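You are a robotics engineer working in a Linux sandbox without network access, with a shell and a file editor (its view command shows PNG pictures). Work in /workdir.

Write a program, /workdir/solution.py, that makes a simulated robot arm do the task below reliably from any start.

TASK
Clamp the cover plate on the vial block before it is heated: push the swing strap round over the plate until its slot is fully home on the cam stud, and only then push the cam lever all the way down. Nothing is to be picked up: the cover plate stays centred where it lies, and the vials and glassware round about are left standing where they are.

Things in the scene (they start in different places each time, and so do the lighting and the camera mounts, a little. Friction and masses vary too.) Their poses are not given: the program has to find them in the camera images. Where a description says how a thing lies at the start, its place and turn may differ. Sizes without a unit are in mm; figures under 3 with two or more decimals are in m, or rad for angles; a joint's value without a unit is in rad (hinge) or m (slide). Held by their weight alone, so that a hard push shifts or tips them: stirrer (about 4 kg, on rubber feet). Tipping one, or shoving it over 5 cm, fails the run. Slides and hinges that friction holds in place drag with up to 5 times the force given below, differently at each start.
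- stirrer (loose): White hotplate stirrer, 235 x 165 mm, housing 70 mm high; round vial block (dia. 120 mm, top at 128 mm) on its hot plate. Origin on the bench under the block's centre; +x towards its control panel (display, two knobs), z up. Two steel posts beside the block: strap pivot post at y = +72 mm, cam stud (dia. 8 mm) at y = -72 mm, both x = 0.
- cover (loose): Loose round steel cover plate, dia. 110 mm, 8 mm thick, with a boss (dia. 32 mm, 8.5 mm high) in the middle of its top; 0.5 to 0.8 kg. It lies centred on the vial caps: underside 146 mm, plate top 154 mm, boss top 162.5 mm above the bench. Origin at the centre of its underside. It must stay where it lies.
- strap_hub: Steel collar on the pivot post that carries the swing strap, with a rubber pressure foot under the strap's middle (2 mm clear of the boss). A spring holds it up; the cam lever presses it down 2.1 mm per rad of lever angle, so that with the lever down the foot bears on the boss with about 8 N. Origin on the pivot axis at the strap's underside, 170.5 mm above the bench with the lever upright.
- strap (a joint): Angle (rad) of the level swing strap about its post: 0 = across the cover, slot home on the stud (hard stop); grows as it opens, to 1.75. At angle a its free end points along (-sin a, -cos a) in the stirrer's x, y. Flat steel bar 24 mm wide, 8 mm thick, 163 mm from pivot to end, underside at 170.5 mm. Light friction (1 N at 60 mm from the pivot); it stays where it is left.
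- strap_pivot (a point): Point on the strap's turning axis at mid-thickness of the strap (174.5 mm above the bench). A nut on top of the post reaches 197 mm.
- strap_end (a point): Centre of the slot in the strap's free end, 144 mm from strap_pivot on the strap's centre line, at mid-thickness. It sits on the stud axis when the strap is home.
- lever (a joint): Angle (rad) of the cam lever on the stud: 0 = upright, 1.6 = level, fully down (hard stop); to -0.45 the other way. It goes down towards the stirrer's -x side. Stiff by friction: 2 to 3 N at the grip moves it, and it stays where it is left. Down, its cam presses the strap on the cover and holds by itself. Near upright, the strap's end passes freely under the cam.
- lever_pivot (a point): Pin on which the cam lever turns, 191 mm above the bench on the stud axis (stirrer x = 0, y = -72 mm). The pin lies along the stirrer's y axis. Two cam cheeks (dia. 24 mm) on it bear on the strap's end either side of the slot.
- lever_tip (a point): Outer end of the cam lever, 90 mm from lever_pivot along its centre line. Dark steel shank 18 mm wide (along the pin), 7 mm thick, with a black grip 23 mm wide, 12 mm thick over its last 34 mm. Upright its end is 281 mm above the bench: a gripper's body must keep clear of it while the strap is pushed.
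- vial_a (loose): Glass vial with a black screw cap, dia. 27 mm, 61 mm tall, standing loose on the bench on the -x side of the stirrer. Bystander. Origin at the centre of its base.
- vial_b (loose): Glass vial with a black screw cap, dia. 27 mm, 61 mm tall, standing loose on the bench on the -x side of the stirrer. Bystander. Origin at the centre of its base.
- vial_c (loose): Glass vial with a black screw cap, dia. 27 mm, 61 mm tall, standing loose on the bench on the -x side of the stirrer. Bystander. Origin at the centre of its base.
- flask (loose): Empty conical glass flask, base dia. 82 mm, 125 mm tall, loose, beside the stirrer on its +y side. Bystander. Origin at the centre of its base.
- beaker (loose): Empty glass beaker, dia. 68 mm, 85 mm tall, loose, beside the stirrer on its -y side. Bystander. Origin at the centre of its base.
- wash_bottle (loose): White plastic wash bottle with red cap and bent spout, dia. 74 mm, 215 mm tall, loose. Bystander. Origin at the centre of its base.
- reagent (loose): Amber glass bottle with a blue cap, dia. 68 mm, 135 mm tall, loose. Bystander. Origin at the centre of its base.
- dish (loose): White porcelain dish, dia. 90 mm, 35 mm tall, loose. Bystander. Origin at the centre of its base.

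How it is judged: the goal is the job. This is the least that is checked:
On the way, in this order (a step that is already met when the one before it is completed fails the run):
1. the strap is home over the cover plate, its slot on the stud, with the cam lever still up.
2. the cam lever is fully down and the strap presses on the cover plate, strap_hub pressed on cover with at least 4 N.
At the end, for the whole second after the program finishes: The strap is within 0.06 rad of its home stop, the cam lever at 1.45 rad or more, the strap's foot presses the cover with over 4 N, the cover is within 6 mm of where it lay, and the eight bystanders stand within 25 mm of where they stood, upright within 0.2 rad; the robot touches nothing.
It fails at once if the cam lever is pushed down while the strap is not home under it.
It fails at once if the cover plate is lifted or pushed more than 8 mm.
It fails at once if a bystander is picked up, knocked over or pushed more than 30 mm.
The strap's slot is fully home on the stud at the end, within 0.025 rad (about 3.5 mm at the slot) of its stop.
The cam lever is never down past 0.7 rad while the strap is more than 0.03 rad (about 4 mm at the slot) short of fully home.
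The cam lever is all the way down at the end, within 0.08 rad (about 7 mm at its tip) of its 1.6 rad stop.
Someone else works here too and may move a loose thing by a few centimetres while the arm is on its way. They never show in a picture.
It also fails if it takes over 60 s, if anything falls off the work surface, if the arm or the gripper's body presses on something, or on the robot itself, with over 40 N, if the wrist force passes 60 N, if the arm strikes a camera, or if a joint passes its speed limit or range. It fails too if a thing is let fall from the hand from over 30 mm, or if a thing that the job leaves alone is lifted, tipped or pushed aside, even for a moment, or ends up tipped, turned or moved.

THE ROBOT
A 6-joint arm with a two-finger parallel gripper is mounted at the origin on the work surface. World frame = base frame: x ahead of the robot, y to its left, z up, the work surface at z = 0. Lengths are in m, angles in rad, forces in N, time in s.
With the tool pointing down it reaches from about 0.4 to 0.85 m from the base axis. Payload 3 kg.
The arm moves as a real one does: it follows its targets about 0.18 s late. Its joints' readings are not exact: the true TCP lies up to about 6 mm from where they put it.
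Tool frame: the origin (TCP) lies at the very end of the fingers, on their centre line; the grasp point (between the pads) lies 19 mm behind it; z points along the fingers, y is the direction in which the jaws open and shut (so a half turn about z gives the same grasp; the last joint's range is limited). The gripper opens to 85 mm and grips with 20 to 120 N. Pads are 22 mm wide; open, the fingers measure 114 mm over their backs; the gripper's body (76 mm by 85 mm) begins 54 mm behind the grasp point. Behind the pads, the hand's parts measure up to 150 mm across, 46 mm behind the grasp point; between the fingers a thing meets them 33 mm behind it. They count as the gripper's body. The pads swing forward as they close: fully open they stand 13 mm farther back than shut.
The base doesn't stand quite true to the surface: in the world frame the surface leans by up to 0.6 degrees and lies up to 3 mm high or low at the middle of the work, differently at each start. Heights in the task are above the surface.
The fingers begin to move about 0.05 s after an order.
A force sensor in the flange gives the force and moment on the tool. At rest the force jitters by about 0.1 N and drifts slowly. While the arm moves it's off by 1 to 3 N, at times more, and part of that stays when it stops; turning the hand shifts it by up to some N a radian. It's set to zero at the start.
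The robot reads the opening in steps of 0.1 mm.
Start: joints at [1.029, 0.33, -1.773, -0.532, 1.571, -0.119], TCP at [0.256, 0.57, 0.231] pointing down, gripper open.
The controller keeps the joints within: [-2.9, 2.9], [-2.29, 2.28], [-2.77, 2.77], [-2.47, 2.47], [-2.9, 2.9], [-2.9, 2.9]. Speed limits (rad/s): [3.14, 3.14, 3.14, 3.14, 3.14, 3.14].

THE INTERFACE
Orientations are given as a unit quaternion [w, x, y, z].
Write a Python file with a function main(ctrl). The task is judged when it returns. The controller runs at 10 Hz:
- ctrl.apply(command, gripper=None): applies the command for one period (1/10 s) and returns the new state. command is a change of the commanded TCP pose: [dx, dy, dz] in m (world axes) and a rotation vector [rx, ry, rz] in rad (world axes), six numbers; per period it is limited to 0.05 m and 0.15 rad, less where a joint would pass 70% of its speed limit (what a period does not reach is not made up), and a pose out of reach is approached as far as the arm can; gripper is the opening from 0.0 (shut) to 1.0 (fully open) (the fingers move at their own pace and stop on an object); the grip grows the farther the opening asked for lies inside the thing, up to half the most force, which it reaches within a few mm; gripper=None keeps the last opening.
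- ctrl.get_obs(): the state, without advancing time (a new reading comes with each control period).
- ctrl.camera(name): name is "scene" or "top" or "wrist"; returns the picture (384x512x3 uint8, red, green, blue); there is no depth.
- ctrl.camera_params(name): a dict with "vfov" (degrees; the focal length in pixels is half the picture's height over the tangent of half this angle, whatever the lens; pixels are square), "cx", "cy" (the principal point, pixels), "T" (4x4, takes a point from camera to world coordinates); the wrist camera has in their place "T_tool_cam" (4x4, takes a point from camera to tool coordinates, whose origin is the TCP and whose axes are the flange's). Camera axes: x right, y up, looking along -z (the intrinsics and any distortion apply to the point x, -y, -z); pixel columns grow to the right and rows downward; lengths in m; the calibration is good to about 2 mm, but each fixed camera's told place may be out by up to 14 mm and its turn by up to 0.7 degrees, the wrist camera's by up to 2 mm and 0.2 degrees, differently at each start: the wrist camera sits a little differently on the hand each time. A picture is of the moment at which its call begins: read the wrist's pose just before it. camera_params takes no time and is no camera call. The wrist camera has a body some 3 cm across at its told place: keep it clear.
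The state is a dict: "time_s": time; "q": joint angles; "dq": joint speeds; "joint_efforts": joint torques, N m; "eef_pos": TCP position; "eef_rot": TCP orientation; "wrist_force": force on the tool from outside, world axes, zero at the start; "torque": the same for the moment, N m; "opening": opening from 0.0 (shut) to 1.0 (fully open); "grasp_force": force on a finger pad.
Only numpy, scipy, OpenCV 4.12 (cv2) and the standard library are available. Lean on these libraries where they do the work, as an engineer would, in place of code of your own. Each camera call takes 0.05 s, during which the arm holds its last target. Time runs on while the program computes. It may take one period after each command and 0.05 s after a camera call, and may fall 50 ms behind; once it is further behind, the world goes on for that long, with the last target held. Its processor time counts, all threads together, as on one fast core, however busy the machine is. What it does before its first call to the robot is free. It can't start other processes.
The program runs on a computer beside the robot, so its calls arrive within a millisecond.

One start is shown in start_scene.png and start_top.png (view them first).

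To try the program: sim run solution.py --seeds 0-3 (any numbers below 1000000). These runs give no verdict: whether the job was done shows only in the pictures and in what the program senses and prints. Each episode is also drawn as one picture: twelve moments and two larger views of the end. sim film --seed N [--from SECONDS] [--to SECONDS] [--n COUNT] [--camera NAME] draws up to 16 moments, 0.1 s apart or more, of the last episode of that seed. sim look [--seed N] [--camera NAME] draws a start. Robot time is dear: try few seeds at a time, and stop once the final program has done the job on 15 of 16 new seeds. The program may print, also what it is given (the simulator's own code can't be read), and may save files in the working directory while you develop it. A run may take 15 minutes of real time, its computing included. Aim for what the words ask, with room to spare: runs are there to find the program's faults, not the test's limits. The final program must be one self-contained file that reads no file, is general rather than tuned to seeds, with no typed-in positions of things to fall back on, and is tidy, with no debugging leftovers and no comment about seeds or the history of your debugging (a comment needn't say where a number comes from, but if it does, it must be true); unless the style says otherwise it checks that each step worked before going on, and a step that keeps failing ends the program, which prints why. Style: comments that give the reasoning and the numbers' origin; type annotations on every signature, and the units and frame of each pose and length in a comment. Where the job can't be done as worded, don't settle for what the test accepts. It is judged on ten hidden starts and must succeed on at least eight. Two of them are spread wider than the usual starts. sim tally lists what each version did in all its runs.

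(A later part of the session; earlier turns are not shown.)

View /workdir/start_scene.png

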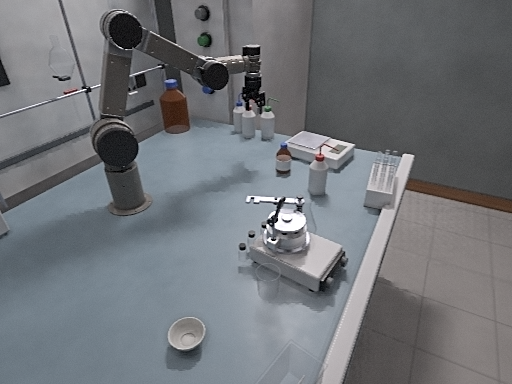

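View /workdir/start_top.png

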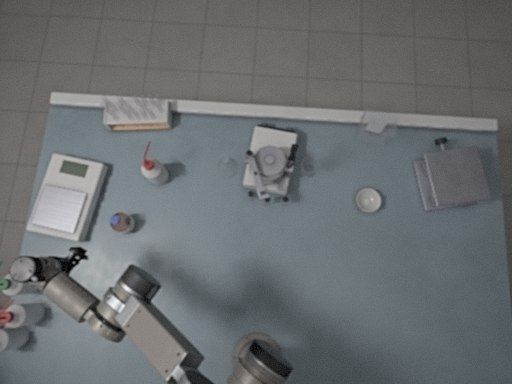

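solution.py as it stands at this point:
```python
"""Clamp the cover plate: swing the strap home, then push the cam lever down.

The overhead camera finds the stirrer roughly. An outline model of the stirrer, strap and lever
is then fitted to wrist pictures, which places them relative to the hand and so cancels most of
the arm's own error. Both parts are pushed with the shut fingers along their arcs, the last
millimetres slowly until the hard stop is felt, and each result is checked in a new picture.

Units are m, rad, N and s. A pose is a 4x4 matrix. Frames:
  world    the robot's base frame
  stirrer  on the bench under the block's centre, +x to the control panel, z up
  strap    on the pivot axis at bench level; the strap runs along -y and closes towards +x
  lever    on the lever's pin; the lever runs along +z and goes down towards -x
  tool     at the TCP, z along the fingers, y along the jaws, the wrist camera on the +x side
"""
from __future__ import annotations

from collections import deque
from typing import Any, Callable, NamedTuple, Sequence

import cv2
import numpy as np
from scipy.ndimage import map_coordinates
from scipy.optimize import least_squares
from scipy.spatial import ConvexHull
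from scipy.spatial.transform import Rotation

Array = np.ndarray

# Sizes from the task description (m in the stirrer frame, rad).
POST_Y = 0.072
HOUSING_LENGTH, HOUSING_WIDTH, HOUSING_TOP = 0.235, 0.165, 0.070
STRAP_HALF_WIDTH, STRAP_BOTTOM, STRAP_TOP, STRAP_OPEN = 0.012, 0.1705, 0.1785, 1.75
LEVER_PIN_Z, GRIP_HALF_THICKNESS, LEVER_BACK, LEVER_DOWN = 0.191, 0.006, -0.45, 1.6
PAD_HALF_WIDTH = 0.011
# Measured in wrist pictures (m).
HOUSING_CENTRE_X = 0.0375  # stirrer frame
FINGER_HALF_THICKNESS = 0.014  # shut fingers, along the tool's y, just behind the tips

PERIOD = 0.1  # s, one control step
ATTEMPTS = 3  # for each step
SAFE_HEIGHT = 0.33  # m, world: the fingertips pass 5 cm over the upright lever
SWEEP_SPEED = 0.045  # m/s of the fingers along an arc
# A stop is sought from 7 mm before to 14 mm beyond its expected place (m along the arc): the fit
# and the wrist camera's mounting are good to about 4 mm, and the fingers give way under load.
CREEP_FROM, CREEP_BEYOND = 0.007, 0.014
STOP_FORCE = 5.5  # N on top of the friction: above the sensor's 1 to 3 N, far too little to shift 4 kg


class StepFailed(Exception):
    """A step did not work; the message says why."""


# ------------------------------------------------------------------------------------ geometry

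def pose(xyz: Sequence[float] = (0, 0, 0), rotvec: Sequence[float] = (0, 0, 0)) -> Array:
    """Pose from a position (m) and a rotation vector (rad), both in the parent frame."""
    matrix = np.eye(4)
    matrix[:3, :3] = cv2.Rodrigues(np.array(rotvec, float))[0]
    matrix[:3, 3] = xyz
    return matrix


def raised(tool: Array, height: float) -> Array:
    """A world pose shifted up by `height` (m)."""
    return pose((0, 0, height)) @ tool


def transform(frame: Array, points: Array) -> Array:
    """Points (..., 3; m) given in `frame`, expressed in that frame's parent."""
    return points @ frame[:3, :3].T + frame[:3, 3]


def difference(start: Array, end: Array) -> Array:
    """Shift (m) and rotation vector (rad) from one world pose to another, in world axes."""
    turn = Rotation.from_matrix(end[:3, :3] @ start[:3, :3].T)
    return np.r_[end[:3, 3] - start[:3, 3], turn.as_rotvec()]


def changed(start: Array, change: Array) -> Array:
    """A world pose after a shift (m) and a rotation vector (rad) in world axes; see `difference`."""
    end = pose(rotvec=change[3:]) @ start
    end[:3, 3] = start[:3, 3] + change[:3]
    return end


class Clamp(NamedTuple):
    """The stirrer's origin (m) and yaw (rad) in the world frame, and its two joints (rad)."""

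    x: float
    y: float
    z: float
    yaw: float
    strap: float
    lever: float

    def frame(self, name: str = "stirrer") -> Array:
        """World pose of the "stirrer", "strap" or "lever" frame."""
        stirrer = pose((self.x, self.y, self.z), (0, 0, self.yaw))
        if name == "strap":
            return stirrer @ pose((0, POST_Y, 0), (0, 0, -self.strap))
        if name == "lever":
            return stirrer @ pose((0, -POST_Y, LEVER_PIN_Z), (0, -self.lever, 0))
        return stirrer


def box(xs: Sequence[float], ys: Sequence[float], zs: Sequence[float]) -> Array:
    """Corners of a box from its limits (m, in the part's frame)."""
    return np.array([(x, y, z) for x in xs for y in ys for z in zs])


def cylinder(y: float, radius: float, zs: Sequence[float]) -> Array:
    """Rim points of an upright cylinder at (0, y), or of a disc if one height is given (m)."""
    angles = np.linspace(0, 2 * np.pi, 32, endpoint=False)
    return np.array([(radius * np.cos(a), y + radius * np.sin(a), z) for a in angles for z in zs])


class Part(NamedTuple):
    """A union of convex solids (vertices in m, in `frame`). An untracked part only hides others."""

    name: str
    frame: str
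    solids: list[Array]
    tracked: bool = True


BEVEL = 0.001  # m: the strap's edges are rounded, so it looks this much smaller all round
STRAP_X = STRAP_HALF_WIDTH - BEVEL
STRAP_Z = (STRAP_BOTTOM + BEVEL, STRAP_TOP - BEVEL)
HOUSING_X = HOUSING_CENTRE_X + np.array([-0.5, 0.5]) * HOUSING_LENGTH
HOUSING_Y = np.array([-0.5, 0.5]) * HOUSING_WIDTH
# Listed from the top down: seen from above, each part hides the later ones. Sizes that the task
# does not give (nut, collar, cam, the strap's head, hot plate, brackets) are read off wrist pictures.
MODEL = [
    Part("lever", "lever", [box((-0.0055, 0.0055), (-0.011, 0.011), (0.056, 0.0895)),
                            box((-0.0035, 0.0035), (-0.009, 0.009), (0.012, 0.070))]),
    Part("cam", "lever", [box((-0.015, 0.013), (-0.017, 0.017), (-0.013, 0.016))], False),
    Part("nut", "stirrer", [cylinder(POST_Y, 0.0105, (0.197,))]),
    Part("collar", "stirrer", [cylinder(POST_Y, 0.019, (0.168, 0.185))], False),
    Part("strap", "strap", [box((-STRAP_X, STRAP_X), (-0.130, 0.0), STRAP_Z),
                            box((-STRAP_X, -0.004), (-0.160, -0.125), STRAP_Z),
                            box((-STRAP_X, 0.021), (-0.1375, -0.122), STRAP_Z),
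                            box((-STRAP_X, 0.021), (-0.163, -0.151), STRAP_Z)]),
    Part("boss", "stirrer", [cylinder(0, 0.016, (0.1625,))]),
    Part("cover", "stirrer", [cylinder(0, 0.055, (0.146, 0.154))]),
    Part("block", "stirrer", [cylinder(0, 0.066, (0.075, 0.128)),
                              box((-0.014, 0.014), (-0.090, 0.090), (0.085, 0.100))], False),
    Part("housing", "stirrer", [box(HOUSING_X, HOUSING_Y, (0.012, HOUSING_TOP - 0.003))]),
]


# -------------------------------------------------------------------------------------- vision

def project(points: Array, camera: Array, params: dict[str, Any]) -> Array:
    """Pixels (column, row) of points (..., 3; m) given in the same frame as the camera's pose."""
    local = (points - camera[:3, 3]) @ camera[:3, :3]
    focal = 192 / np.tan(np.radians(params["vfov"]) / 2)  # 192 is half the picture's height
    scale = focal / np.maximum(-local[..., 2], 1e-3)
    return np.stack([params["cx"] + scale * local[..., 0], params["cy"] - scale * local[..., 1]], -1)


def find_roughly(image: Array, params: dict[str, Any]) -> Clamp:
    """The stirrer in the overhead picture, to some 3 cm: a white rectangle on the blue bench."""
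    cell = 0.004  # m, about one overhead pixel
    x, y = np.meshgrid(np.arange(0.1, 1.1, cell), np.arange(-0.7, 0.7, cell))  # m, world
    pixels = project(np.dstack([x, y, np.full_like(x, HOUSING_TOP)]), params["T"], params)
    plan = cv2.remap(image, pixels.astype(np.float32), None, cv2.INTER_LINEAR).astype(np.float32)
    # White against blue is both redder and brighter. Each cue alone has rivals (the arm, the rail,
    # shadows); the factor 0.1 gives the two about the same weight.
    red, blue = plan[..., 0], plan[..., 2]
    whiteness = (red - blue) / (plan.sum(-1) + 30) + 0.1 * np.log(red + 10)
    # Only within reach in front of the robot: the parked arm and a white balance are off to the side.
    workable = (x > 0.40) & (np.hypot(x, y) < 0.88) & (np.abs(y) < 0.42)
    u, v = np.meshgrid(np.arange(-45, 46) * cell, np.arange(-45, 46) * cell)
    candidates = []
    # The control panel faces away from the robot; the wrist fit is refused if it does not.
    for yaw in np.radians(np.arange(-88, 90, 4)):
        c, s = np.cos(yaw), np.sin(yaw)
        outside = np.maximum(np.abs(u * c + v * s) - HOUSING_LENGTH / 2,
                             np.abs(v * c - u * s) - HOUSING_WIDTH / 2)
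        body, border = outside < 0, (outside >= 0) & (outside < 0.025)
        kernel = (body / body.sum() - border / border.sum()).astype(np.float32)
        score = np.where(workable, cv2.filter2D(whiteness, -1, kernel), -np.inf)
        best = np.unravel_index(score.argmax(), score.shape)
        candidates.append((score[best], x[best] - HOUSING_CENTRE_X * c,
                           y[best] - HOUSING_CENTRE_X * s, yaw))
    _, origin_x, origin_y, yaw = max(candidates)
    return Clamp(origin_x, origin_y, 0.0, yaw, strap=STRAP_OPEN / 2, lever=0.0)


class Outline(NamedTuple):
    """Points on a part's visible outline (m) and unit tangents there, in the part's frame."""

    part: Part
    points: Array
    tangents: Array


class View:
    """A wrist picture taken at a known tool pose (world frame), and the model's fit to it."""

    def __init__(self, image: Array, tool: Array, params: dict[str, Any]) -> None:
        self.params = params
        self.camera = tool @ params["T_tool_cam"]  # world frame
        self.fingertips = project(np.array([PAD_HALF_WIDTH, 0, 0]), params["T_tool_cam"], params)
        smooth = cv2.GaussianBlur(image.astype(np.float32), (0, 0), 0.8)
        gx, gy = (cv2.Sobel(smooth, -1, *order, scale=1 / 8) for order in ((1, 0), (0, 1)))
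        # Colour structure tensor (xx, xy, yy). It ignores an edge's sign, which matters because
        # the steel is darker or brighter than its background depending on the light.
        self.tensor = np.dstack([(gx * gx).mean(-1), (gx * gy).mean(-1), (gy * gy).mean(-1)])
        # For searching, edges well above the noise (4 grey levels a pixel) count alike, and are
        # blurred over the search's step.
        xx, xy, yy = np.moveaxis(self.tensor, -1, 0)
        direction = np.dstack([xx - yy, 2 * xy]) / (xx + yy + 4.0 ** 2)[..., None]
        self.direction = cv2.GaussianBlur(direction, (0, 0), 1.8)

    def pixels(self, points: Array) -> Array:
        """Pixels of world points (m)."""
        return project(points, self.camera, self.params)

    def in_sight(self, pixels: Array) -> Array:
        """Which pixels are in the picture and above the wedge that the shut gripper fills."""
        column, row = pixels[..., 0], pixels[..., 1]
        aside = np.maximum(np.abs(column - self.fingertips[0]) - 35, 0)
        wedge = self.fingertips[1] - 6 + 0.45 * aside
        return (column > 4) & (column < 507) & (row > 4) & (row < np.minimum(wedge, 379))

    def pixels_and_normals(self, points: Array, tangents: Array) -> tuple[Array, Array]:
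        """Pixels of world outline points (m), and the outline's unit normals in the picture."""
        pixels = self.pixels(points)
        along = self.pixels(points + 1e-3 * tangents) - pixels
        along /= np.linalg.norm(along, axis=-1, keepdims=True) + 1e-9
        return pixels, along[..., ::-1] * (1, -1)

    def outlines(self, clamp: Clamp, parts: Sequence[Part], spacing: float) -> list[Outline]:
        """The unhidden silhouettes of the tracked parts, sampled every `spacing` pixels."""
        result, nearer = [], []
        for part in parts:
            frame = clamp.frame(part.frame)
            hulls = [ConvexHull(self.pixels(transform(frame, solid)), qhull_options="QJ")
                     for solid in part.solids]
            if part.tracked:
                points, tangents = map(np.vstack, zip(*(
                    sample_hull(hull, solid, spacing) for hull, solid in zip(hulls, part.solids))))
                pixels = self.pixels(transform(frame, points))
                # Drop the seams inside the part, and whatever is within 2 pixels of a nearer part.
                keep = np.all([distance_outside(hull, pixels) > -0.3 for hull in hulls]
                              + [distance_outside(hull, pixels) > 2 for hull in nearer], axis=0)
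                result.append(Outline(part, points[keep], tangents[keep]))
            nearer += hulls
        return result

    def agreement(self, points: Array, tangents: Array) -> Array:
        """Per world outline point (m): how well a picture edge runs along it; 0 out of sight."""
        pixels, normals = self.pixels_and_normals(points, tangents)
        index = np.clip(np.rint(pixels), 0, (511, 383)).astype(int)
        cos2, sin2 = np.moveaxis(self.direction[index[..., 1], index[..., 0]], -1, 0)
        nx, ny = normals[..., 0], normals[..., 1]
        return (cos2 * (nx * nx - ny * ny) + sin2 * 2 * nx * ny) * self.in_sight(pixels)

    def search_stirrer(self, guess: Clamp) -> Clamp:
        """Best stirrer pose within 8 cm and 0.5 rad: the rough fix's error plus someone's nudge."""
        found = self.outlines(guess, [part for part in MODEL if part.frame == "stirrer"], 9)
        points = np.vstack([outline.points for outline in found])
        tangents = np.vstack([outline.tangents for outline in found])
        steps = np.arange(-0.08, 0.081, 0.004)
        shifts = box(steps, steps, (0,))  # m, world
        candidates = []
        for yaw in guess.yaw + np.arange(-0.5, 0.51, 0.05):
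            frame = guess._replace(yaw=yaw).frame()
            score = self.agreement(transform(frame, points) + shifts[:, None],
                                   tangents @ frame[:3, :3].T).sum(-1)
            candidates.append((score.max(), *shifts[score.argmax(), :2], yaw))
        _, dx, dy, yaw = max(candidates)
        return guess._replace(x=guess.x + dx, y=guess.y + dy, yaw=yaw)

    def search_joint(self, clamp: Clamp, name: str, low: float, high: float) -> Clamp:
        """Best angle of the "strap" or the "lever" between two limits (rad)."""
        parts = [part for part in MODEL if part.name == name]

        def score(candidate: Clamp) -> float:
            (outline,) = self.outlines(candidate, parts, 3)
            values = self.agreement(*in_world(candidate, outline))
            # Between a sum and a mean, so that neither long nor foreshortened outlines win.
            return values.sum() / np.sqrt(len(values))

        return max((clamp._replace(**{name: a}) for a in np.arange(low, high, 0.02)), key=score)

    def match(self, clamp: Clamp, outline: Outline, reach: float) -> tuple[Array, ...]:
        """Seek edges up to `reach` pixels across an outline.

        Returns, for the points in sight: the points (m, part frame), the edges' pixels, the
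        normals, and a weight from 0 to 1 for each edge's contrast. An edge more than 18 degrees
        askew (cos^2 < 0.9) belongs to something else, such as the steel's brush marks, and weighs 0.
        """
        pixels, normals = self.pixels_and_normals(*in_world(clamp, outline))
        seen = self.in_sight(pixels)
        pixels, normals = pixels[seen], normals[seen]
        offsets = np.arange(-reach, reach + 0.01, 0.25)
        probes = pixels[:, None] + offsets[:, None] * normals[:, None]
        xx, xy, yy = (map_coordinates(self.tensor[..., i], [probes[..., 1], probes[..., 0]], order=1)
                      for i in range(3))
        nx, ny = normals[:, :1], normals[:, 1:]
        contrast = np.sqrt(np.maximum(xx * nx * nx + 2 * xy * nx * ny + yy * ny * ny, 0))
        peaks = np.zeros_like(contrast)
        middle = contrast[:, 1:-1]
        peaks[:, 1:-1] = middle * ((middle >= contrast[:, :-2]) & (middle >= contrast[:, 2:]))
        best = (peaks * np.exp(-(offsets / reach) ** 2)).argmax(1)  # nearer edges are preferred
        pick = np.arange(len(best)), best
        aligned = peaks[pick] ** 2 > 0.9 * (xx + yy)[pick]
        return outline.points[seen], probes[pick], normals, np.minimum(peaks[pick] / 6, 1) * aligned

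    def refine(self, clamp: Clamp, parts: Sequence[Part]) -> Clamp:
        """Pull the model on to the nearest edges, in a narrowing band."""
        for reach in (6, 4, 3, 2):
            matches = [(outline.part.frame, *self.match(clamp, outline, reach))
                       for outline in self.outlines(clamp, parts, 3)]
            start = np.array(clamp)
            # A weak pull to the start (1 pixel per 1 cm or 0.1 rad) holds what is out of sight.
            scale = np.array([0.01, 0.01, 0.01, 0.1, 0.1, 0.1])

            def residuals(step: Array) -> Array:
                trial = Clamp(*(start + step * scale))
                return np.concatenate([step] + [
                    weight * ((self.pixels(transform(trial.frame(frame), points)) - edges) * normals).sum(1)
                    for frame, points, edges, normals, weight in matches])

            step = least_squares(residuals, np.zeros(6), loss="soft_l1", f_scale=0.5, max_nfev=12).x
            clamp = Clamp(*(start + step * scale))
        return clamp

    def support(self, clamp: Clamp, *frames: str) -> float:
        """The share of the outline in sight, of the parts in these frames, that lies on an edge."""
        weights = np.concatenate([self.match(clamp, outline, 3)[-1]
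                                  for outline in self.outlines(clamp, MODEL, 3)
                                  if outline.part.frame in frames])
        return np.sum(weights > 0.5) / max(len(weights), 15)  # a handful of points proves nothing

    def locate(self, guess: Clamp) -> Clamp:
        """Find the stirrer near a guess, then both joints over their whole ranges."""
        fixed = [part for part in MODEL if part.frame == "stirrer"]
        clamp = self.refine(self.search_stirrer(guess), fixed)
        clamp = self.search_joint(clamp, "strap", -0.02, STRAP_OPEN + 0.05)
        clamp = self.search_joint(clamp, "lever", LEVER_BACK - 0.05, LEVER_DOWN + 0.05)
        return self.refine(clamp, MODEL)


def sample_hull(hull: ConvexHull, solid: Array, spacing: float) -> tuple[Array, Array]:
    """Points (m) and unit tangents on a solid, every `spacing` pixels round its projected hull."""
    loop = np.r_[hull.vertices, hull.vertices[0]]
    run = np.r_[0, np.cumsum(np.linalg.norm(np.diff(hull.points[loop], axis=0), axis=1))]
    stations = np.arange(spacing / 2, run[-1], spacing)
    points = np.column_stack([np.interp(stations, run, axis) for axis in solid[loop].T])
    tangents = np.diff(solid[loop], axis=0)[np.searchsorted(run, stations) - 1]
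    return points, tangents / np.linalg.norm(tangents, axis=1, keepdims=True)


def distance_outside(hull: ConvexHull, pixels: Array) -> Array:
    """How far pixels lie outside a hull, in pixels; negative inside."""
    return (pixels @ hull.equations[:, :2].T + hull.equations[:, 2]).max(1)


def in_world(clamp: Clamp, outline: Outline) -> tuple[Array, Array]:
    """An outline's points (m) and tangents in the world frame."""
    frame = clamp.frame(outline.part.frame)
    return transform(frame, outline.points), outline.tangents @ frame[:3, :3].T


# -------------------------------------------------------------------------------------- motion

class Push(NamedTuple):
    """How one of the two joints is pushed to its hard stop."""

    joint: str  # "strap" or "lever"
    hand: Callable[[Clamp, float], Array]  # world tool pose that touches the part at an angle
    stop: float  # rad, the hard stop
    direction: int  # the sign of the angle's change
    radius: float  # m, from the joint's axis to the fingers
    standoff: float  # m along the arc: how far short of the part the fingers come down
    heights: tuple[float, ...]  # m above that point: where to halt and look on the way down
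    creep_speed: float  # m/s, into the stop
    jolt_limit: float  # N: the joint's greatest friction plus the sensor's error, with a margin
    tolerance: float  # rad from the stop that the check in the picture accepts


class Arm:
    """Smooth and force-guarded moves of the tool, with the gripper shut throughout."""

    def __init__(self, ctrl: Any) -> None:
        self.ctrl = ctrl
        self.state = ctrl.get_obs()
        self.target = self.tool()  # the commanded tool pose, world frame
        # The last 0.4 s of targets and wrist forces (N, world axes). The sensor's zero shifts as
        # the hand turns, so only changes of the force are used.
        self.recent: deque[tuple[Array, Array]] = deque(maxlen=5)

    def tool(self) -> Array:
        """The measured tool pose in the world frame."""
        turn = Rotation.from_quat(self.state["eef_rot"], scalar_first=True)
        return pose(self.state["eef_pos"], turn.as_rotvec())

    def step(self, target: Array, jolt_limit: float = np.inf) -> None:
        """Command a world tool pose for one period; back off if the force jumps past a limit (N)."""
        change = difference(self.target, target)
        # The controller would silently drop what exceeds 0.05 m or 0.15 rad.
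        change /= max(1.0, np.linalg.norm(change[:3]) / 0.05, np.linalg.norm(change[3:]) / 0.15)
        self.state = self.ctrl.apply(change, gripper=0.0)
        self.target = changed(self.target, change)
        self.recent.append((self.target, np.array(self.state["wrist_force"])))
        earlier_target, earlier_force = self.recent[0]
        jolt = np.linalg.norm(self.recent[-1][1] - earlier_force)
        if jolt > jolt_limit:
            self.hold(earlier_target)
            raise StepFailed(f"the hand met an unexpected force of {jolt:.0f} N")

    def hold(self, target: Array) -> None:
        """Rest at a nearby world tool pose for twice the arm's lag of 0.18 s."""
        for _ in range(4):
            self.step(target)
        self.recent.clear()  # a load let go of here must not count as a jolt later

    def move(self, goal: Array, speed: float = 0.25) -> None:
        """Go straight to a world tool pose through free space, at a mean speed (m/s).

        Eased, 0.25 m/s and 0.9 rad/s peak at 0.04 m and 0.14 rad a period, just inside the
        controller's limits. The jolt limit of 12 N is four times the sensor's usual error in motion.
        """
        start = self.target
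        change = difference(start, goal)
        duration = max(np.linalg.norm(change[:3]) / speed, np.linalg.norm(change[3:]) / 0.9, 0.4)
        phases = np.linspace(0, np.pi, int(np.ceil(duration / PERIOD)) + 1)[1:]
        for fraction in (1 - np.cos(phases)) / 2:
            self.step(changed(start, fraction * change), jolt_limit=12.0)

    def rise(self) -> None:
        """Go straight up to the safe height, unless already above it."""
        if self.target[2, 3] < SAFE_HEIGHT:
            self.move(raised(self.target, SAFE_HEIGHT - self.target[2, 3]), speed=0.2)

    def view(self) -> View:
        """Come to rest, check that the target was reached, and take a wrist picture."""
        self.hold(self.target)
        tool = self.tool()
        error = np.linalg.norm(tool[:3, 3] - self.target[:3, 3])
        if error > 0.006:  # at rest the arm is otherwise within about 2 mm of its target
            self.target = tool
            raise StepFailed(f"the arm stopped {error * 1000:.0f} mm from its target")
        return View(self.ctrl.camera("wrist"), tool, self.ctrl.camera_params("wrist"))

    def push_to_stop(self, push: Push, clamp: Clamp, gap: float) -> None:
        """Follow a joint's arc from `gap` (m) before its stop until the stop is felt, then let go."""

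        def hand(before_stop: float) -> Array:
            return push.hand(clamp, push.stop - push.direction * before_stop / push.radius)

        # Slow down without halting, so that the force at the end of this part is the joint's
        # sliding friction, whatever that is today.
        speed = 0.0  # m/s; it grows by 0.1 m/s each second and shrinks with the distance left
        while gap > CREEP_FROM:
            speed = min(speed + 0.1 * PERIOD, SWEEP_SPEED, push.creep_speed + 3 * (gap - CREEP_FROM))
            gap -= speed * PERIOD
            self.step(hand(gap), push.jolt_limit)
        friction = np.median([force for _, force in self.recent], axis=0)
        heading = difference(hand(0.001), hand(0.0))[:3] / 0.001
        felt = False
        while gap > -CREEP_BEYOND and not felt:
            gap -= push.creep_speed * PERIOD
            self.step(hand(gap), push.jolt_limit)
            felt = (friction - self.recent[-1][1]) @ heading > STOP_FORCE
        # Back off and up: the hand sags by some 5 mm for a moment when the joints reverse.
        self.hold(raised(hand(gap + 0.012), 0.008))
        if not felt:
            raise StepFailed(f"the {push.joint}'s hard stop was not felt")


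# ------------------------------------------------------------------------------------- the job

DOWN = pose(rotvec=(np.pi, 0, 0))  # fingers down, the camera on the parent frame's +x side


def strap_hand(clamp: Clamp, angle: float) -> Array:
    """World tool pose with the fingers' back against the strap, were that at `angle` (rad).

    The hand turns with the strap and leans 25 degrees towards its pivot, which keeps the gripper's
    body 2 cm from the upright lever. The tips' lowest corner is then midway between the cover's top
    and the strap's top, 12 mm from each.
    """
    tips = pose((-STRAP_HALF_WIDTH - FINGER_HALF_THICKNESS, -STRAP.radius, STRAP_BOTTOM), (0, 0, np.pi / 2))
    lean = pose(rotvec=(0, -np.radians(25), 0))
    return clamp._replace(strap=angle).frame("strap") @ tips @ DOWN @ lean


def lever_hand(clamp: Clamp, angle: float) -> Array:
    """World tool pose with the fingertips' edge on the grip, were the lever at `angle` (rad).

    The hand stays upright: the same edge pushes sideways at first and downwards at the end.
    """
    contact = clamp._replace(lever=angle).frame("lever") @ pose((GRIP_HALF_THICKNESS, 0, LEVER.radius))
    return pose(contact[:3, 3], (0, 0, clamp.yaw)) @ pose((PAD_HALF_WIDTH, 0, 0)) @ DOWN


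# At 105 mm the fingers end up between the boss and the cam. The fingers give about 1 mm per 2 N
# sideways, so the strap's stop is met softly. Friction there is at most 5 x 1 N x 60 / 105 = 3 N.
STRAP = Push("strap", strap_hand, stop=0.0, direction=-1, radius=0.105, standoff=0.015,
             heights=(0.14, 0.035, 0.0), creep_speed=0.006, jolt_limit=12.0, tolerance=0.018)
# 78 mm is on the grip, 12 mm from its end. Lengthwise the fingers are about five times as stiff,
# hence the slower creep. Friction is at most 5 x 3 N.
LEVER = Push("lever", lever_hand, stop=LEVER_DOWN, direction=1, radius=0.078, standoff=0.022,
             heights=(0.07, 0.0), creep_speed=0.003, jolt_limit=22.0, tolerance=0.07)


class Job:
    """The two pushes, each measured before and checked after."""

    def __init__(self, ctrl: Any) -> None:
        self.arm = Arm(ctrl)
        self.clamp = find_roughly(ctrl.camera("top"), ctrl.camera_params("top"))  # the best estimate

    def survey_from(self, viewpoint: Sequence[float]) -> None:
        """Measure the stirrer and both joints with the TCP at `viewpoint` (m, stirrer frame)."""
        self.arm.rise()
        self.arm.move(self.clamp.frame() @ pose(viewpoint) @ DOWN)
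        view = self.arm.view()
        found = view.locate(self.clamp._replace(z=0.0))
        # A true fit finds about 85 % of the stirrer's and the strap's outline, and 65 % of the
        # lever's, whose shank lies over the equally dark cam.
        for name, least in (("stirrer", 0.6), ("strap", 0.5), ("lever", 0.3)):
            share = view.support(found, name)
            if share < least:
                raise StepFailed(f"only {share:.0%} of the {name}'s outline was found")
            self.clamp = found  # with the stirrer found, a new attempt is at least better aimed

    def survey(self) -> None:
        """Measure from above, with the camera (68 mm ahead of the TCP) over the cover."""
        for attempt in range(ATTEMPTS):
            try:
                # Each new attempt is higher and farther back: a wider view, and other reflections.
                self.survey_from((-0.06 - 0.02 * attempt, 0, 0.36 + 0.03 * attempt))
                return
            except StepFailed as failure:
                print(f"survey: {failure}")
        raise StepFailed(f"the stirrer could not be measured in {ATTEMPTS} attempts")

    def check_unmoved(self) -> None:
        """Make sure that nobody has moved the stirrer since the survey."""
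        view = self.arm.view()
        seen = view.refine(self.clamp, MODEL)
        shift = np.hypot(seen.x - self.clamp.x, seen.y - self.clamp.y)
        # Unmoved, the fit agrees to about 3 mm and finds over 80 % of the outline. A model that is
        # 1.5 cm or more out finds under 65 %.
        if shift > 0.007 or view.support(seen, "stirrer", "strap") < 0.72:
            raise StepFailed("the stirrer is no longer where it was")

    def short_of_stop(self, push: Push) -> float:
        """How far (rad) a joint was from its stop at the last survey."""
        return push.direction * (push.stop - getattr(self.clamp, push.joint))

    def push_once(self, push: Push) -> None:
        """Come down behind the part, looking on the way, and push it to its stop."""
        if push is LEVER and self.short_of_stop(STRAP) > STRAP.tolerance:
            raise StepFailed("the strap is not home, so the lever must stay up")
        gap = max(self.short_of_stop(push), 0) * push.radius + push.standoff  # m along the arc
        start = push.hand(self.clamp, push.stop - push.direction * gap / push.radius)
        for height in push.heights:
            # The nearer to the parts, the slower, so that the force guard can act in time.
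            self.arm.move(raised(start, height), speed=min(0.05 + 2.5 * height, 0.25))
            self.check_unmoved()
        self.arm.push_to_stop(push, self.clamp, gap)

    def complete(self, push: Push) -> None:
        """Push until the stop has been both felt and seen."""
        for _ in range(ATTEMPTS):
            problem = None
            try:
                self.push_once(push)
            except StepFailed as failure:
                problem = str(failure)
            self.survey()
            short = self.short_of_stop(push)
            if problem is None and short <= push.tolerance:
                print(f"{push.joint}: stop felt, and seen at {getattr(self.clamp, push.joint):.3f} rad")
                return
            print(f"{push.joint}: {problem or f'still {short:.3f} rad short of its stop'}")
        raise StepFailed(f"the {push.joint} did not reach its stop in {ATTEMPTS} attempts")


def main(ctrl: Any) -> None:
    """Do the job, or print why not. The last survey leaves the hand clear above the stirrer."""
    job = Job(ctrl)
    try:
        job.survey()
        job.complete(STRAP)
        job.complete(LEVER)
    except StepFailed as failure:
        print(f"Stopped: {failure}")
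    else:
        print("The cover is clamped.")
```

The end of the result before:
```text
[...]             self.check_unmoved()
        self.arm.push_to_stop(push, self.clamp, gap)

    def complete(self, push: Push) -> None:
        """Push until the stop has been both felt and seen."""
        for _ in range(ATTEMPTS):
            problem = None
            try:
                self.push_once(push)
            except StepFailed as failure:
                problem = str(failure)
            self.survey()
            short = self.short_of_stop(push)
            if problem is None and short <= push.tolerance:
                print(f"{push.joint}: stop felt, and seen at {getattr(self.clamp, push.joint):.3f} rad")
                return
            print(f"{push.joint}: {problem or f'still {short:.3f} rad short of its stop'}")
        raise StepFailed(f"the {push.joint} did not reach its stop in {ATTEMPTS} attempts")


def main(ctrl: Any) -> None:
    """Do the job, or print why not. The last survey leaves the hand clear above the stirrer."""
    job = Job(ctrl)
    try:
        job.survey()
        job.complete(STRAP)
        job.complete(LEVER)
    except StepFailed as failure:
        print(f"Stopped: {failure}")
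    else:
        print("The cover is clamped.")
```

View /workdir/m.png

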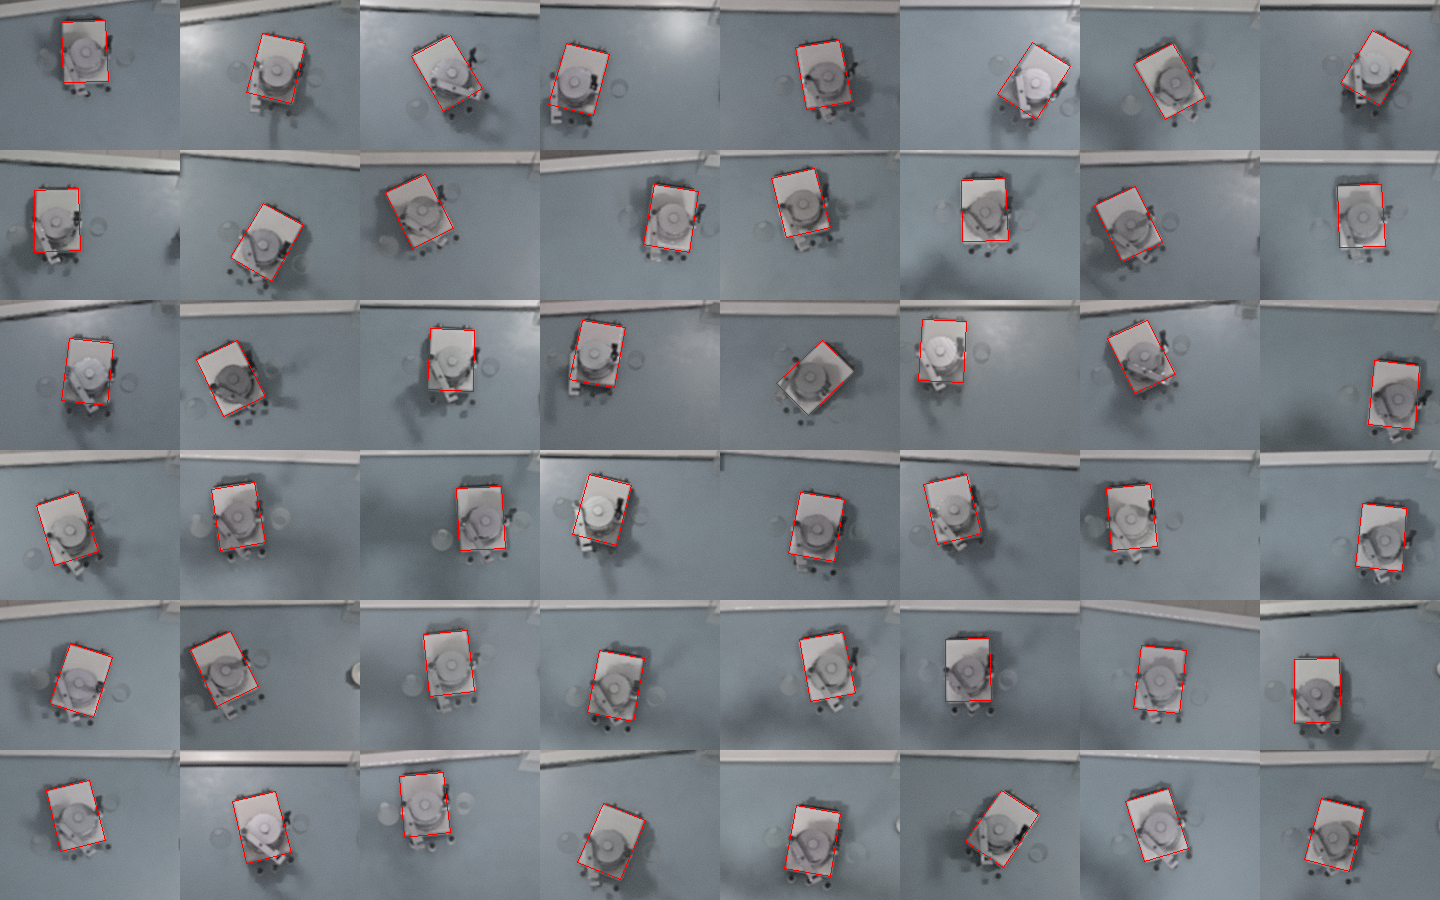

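```bash
cd /workdir; sed -i 's/# The control panel faces away from the robot; the wrist fit is refused if it does not./# The rectangle leaves a half turn open: the control panel is taken to face away from the robot./; s/hot plate, brackets) are read off wrist pictures./hot plate, brackets) are estimates from pictures./' solution.py; sim run solution.py --seeds 1000-1007
```

```text
seed 1000: ran (28.92 s, 2.77 s of it while the program computed)
  peaks (forces smoothed over 0.04 s; joint_speed as a share of its limit): {'wrist_N': 9.45, 'joint_speed': 0.37}
  printed:
    strap: stop felt, and seen at -0.003 rad
    lever: stop felt, and seen at 1.595 rad
    The cover is clamped.
seed 1001: ran (30.32 s, 2.38 s of it while the program computed)
  peaks (forces smoothed over 0.04 s; joint_speed as a share of its limit): {'wrist_N': 9.97, 'joint_speed': 0.38}
  printed:
    strap: stop felt, and seen at -0.001 rad
    lever: stop felt, and seen at 1.552 rad
    The cover is clamped.
seed 1002: ran (30.26 s, 2.41 s of it while the program computed)
  peaks (forces smoothed over 0.04 s; joint_speed as a share of its limit): {'wrist_N': 10.93, 'joint_speed': 0.43}
  printed:
    strap: stop felt, and seen at -0.002 rad
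    lever: stop felt, and seen at 1.578 rad
    The cover is clamped.
seed 1003: ran (29.88 s, 2.23 s of it while the program computed)
  peaks (forces smoothed over 0.04 s; joint_speed as a share of its limit): {'wrist_N': 11.39, 'joint_speed': 0.38}
  printed:
    strap: stop felt, and seen at -0.001 rad
    lever: stop felt, and seen at 1.574 rad
    The cover is clamped.
seed 1004: ran (30.82 s, 2.27 s of it while the program computed)
  peaks (forces smoothed over 0.04 s; joint_speed as a share of its limit): {'wrist_N': 11.04, 'joint_speed': 0.37}
  printed:
    strap: stop felt, and seen at -0.010 rad
    lever: stop felt, and seen at 1.584 rad
    The cover is clamped.
seed 1005: ran (30.51 s, 2.96 s of it while the program computed)
  peaks (forces smoothed over 0.04 s; joint_speed as a share of its limit): {'wrist_N': 13.71, 'joint_speed': 0.38}
  printed:
    strap: stop felt, and seen at -0.004 rad
    lever: stop felt, and seen at 1.595 rad
    The cover is clamped.
seed 1006: ran (29.93 s, 3.08 s of it while the program computed)
  peaks (forces smoothed over 0.04 s; joint_speed as a share of its limit): {'wrist_N': 10.29, 'joint_speed': 0.41}
  printed:
    strap: stop felt, and seen at 0.003 rad
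    lever: stop felt, and seen at 1.587 rad
    The cover is clamped.
seed 1007: ran (29.71 s, 2.86 s of it while the program computed)
  peaks (forces smoothed over 0.04 s; joint_speed as a share of its limit): {'wrist_N': 10.82, 'joint_speed': 0.37}
  printed:
    strap: stop felt, and seen at -0.001 rad
    lever: stop felt, and seen at 1.576 rad
    The cover is clamped.
seed 1000 drawn, picture: /workdir/pics/film_22_1000.png
seed 1001 drawn, picture: /workdir/pics/film_22_1001.png
seed 1002 drawn, picture: /workdir/pics/film_22_1002.png
seed 1003 drawn, picture: /workdir/pics/film_22_1003.png
seed 1004 drawn, picture: /workdir/pics/film_22_1004.png
seed 1005 drawn, picture: /workdir/pics/film_22_1005.png
seed 1006 drawn, picture: /workdir/pics/film_22_1006.png
seed 1007 drawn, picture: /workdir/pics/film_22_1007.png
8 run
```

```bash
cd /workdir; sim run solution.py --seeds 1008-1015 | grep -v drawn; python3 -c "
import cv2,glob,numpy as np
ims=[cv2.imread(glob.glob(f'pics/film_*_{s}.png')[0]) for s in range(1000,1016)]
w=[i[675:1000,50:550] for i in ims]
cv2.imwrite('m.png',np.vstack([np.hstack(w[i:i+4]) for i in range(0,16,4)]))
w=[np.hstack([cv2.resize(a[40:225,90:260],None,fx=1.45,fy=1.45) for a in (i[:225,:300],i[450:675,900:])]) for i in ims]
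cv2.imwrite('f.png',np.vstack([np.hstack(w[i:i+4]) for i in range(0,16,4)]))"; sim tally
```

View /workdir/m.png

View /workdir/f.png

```text
seed 1008: ran (30.88 s, 3.13 s of it while the program computed)
  peaks (forces smoothed over 0.04 s; joint_speed as a share of its limit): {'wrist_N': 11.42, 'joint_speed': 0.37}
  printed:
    strap: stop felt, and seen at 0.001 rad
    lever: stop felt, and seen at 1.583 rad
    The cover is clamped.
seed 1009: ran (30.66 s, 2.71 s of it while the program computed)
  peaks (forces smoothed over 0.04 s; joint_speed as a share of its limit): {'wrist_N': 11.95, 'joint_speed': 0.36}
  printed:
    strap: stop felt, and seen at -0.004 rad
    lever: stop felt, and seen at 1.578 rad
    The cover is clamped.
seed 1010: ran (28.55 s, 2.3 s of it while the program computed)
  peaks (forces smoothed over 0.04 s; joint_speed as a share of its limit): {'wrist_N': 9.43, 'joint_speed': 0.38}
  printed:
    strap: stop felt, and seen at 0.003 rad
    lever: stop felt, and seen at 1.594 rad
    The cover is clamped.
seed 1011: ran (30.29 s, 2.64 s of it while the program computed)
  peaks (forces smoothed over 0.04 s; joint_speed as a share of its limit): {'wrist_N': 10.12, 'joint_speed': 0.43}
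  printed:
    strap: stop felt, and seen at 0.003 rad
    lever: stop felt, and seen at 1.591 rad
    The cover is clamped.
seed 1012: ran (30.56 s, 2.61 s of it while the program computed)
  peaks (forces smoothed over 0.04 s; joint_speed as a share of its limit): {'wrist_N': 10.46, 'joint_speed': 0.44}
  printed:
    strap: stop felt, and seen at 0.001 rad
    lever: stop felt, and seen at 1.601 rad
    The cover is clamped.
seed 1013: ran (30.61 s, 2.66 s of it while the program computed)
  peaks (forces smoothed over 0.04 s; joint_speed as a share of its limit): {'wrist_N': 10.31, 'joint_speed': 0.37}
  printed:
    strap: stop felt, and seen at -0.007 rad
    lever: stop felt, and seen at 1.583 rad
    The cover is clamped.
seed 1014: ran (29.87 s, 2.72 s of it while the program computed)
  peaks (forces smoothed over 0.04 s; joint_speed as a share of its limit): {'wrist_N': 10.21, 'joint_speed': 0.38}
  printed:
    strap: stop felt, and seen at -0.003 rad
    lever: stop felt, and seen at 1.603 rad
    The cover is clamped.
seed 1015: ran (30.17 s, 3.02 s of it while the program computed)
  peaks (forces smoothed over 0.04 s; joint_speed as a share of its limit): {'wrist_N': 9.93, 'joint_speed': 0.39}
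  printed:
    strap: stop felt, and seen at 0.003 rad
    lever: stop felt, and seen at 1.554 rad
    The cover is clamped.
8 run
version 1, probe.py: 1 runs, on seeds 0; peak wrist force 0 N, highest fall 0 mm, largest shift of a thing to be left alone 0 mm
version 2, probe.py: 4 runs, on seeds 0-3; peak wrist force 2 N, highest fall 0 mm, largest shift of a thing to be left alone 0 mm
version 3, dev.py: 2 runs, on seeds 0-1; peak wrist force 18 N, highest fall 0 mm, largest shift of a thing to be left alone 0 mm
version 4, dev.py: 6 runs, on seeds 2-7; peak wrist force 14 N, highest fall 0 mm, largest shift of a thing to be left alone 0 mm
version 5, dev.py: 1 runs, on seeds 11; peak wrist force 10 N, highest fall 0 mm, largest shift of a thing to be left alone 0 mm
version 6, solution.py as it stands: 16 runs, on seeds 1000-1015; peak wrist force 14 N, highest fall 0 mm, largest shift of a thing to be left alone 0 mm
```

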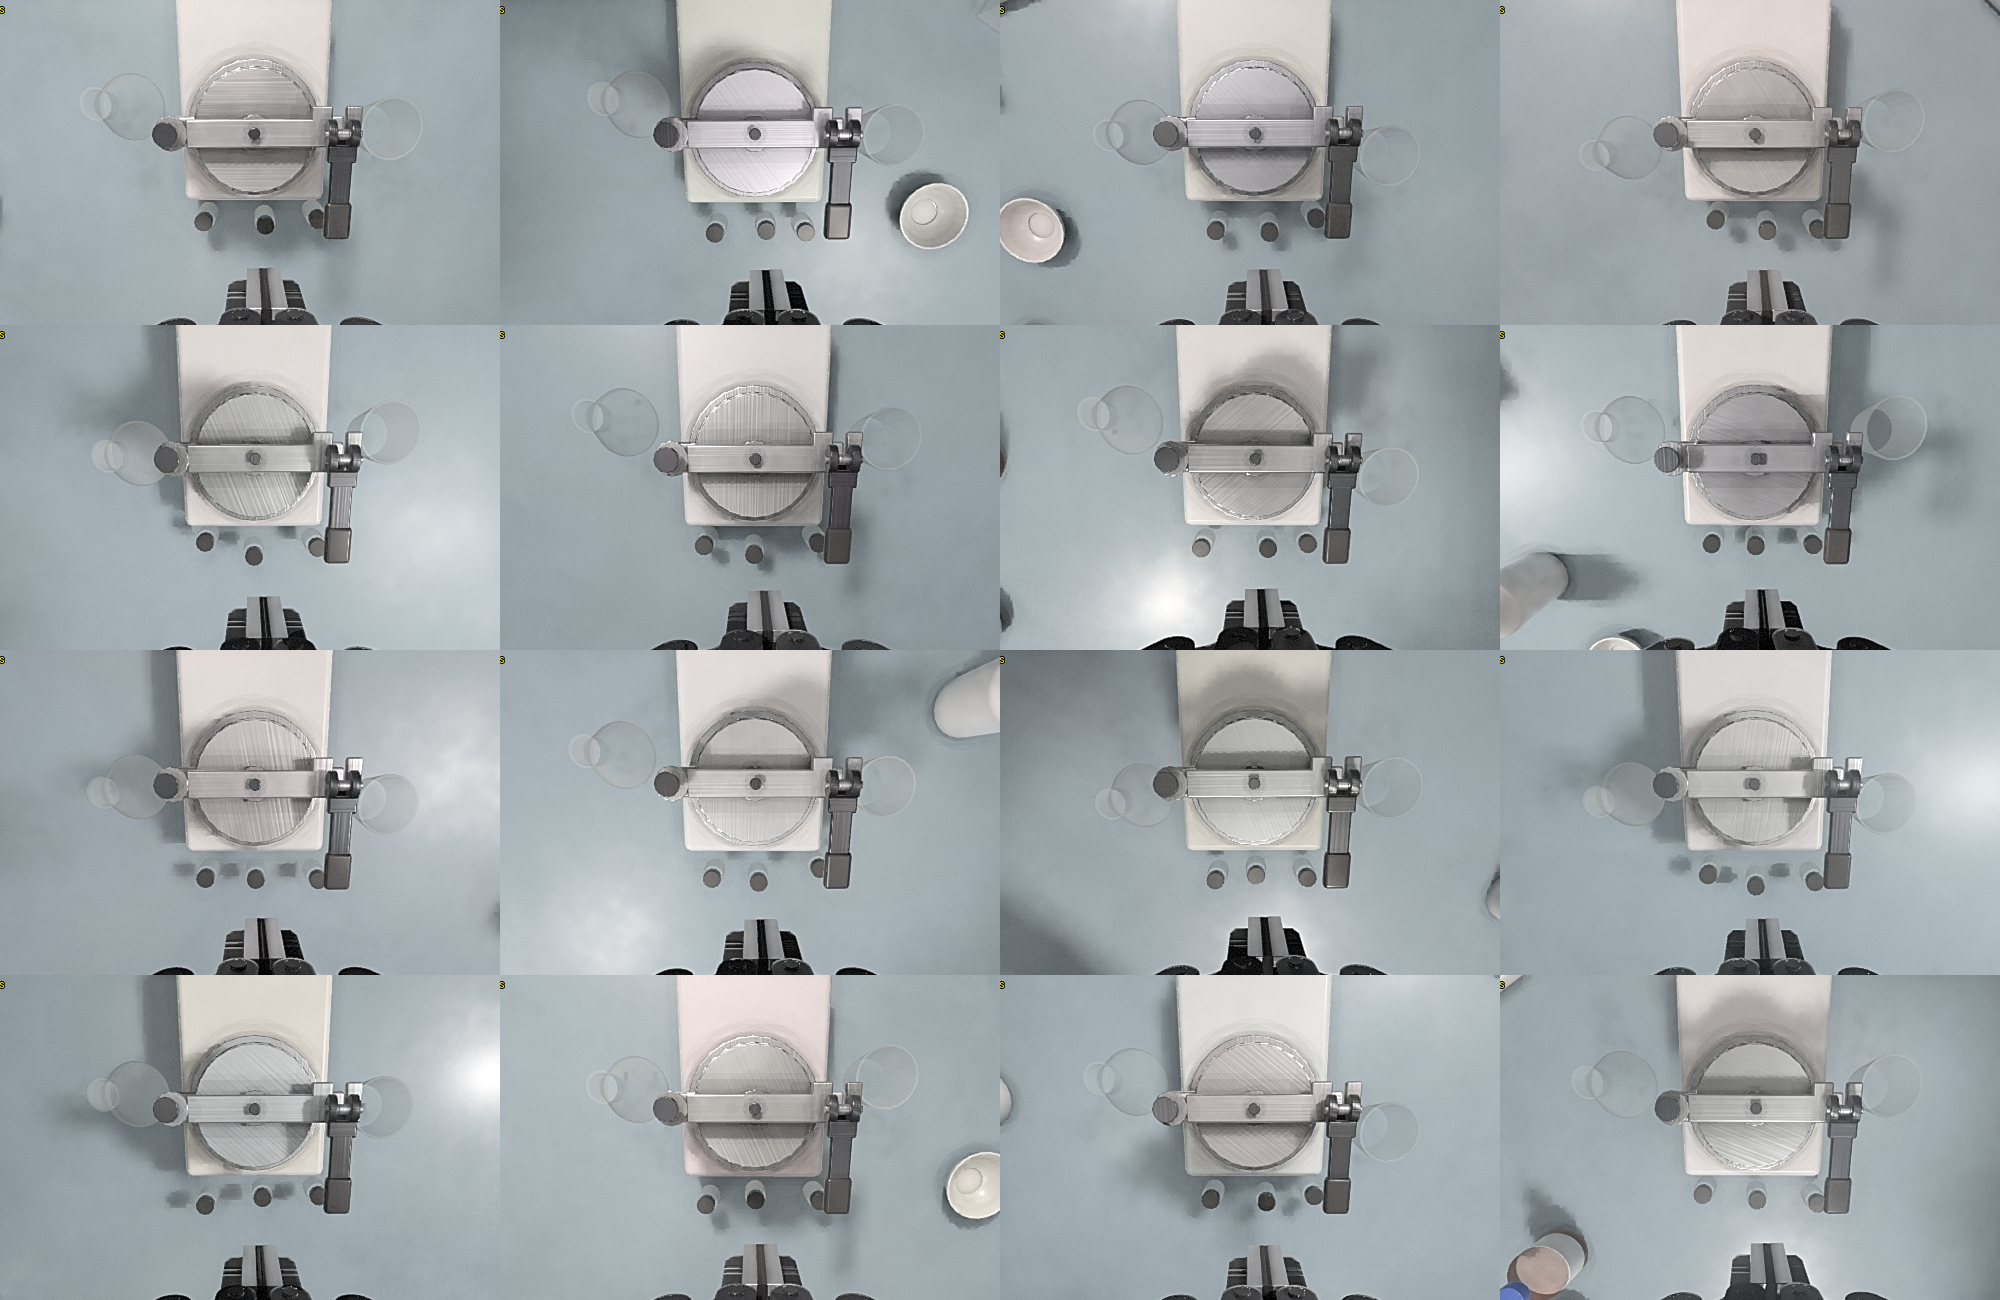

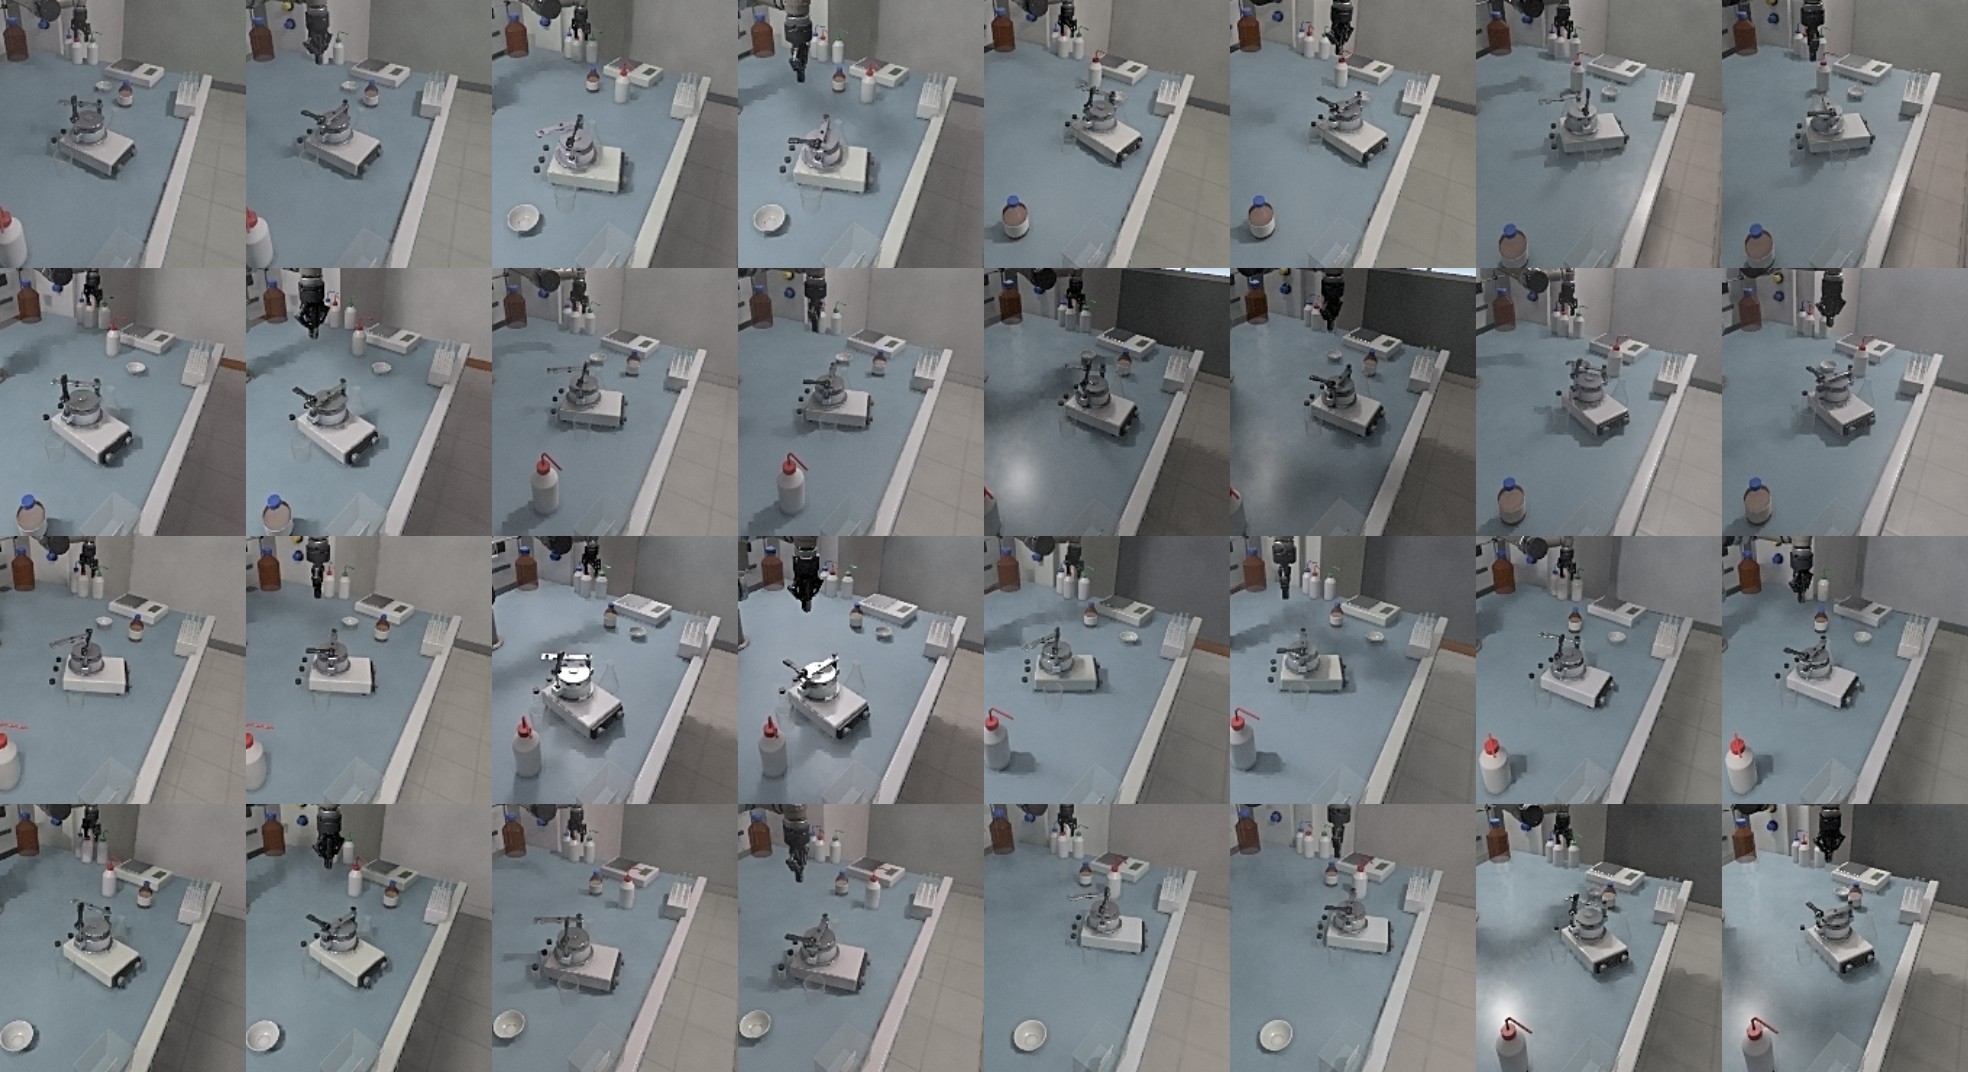

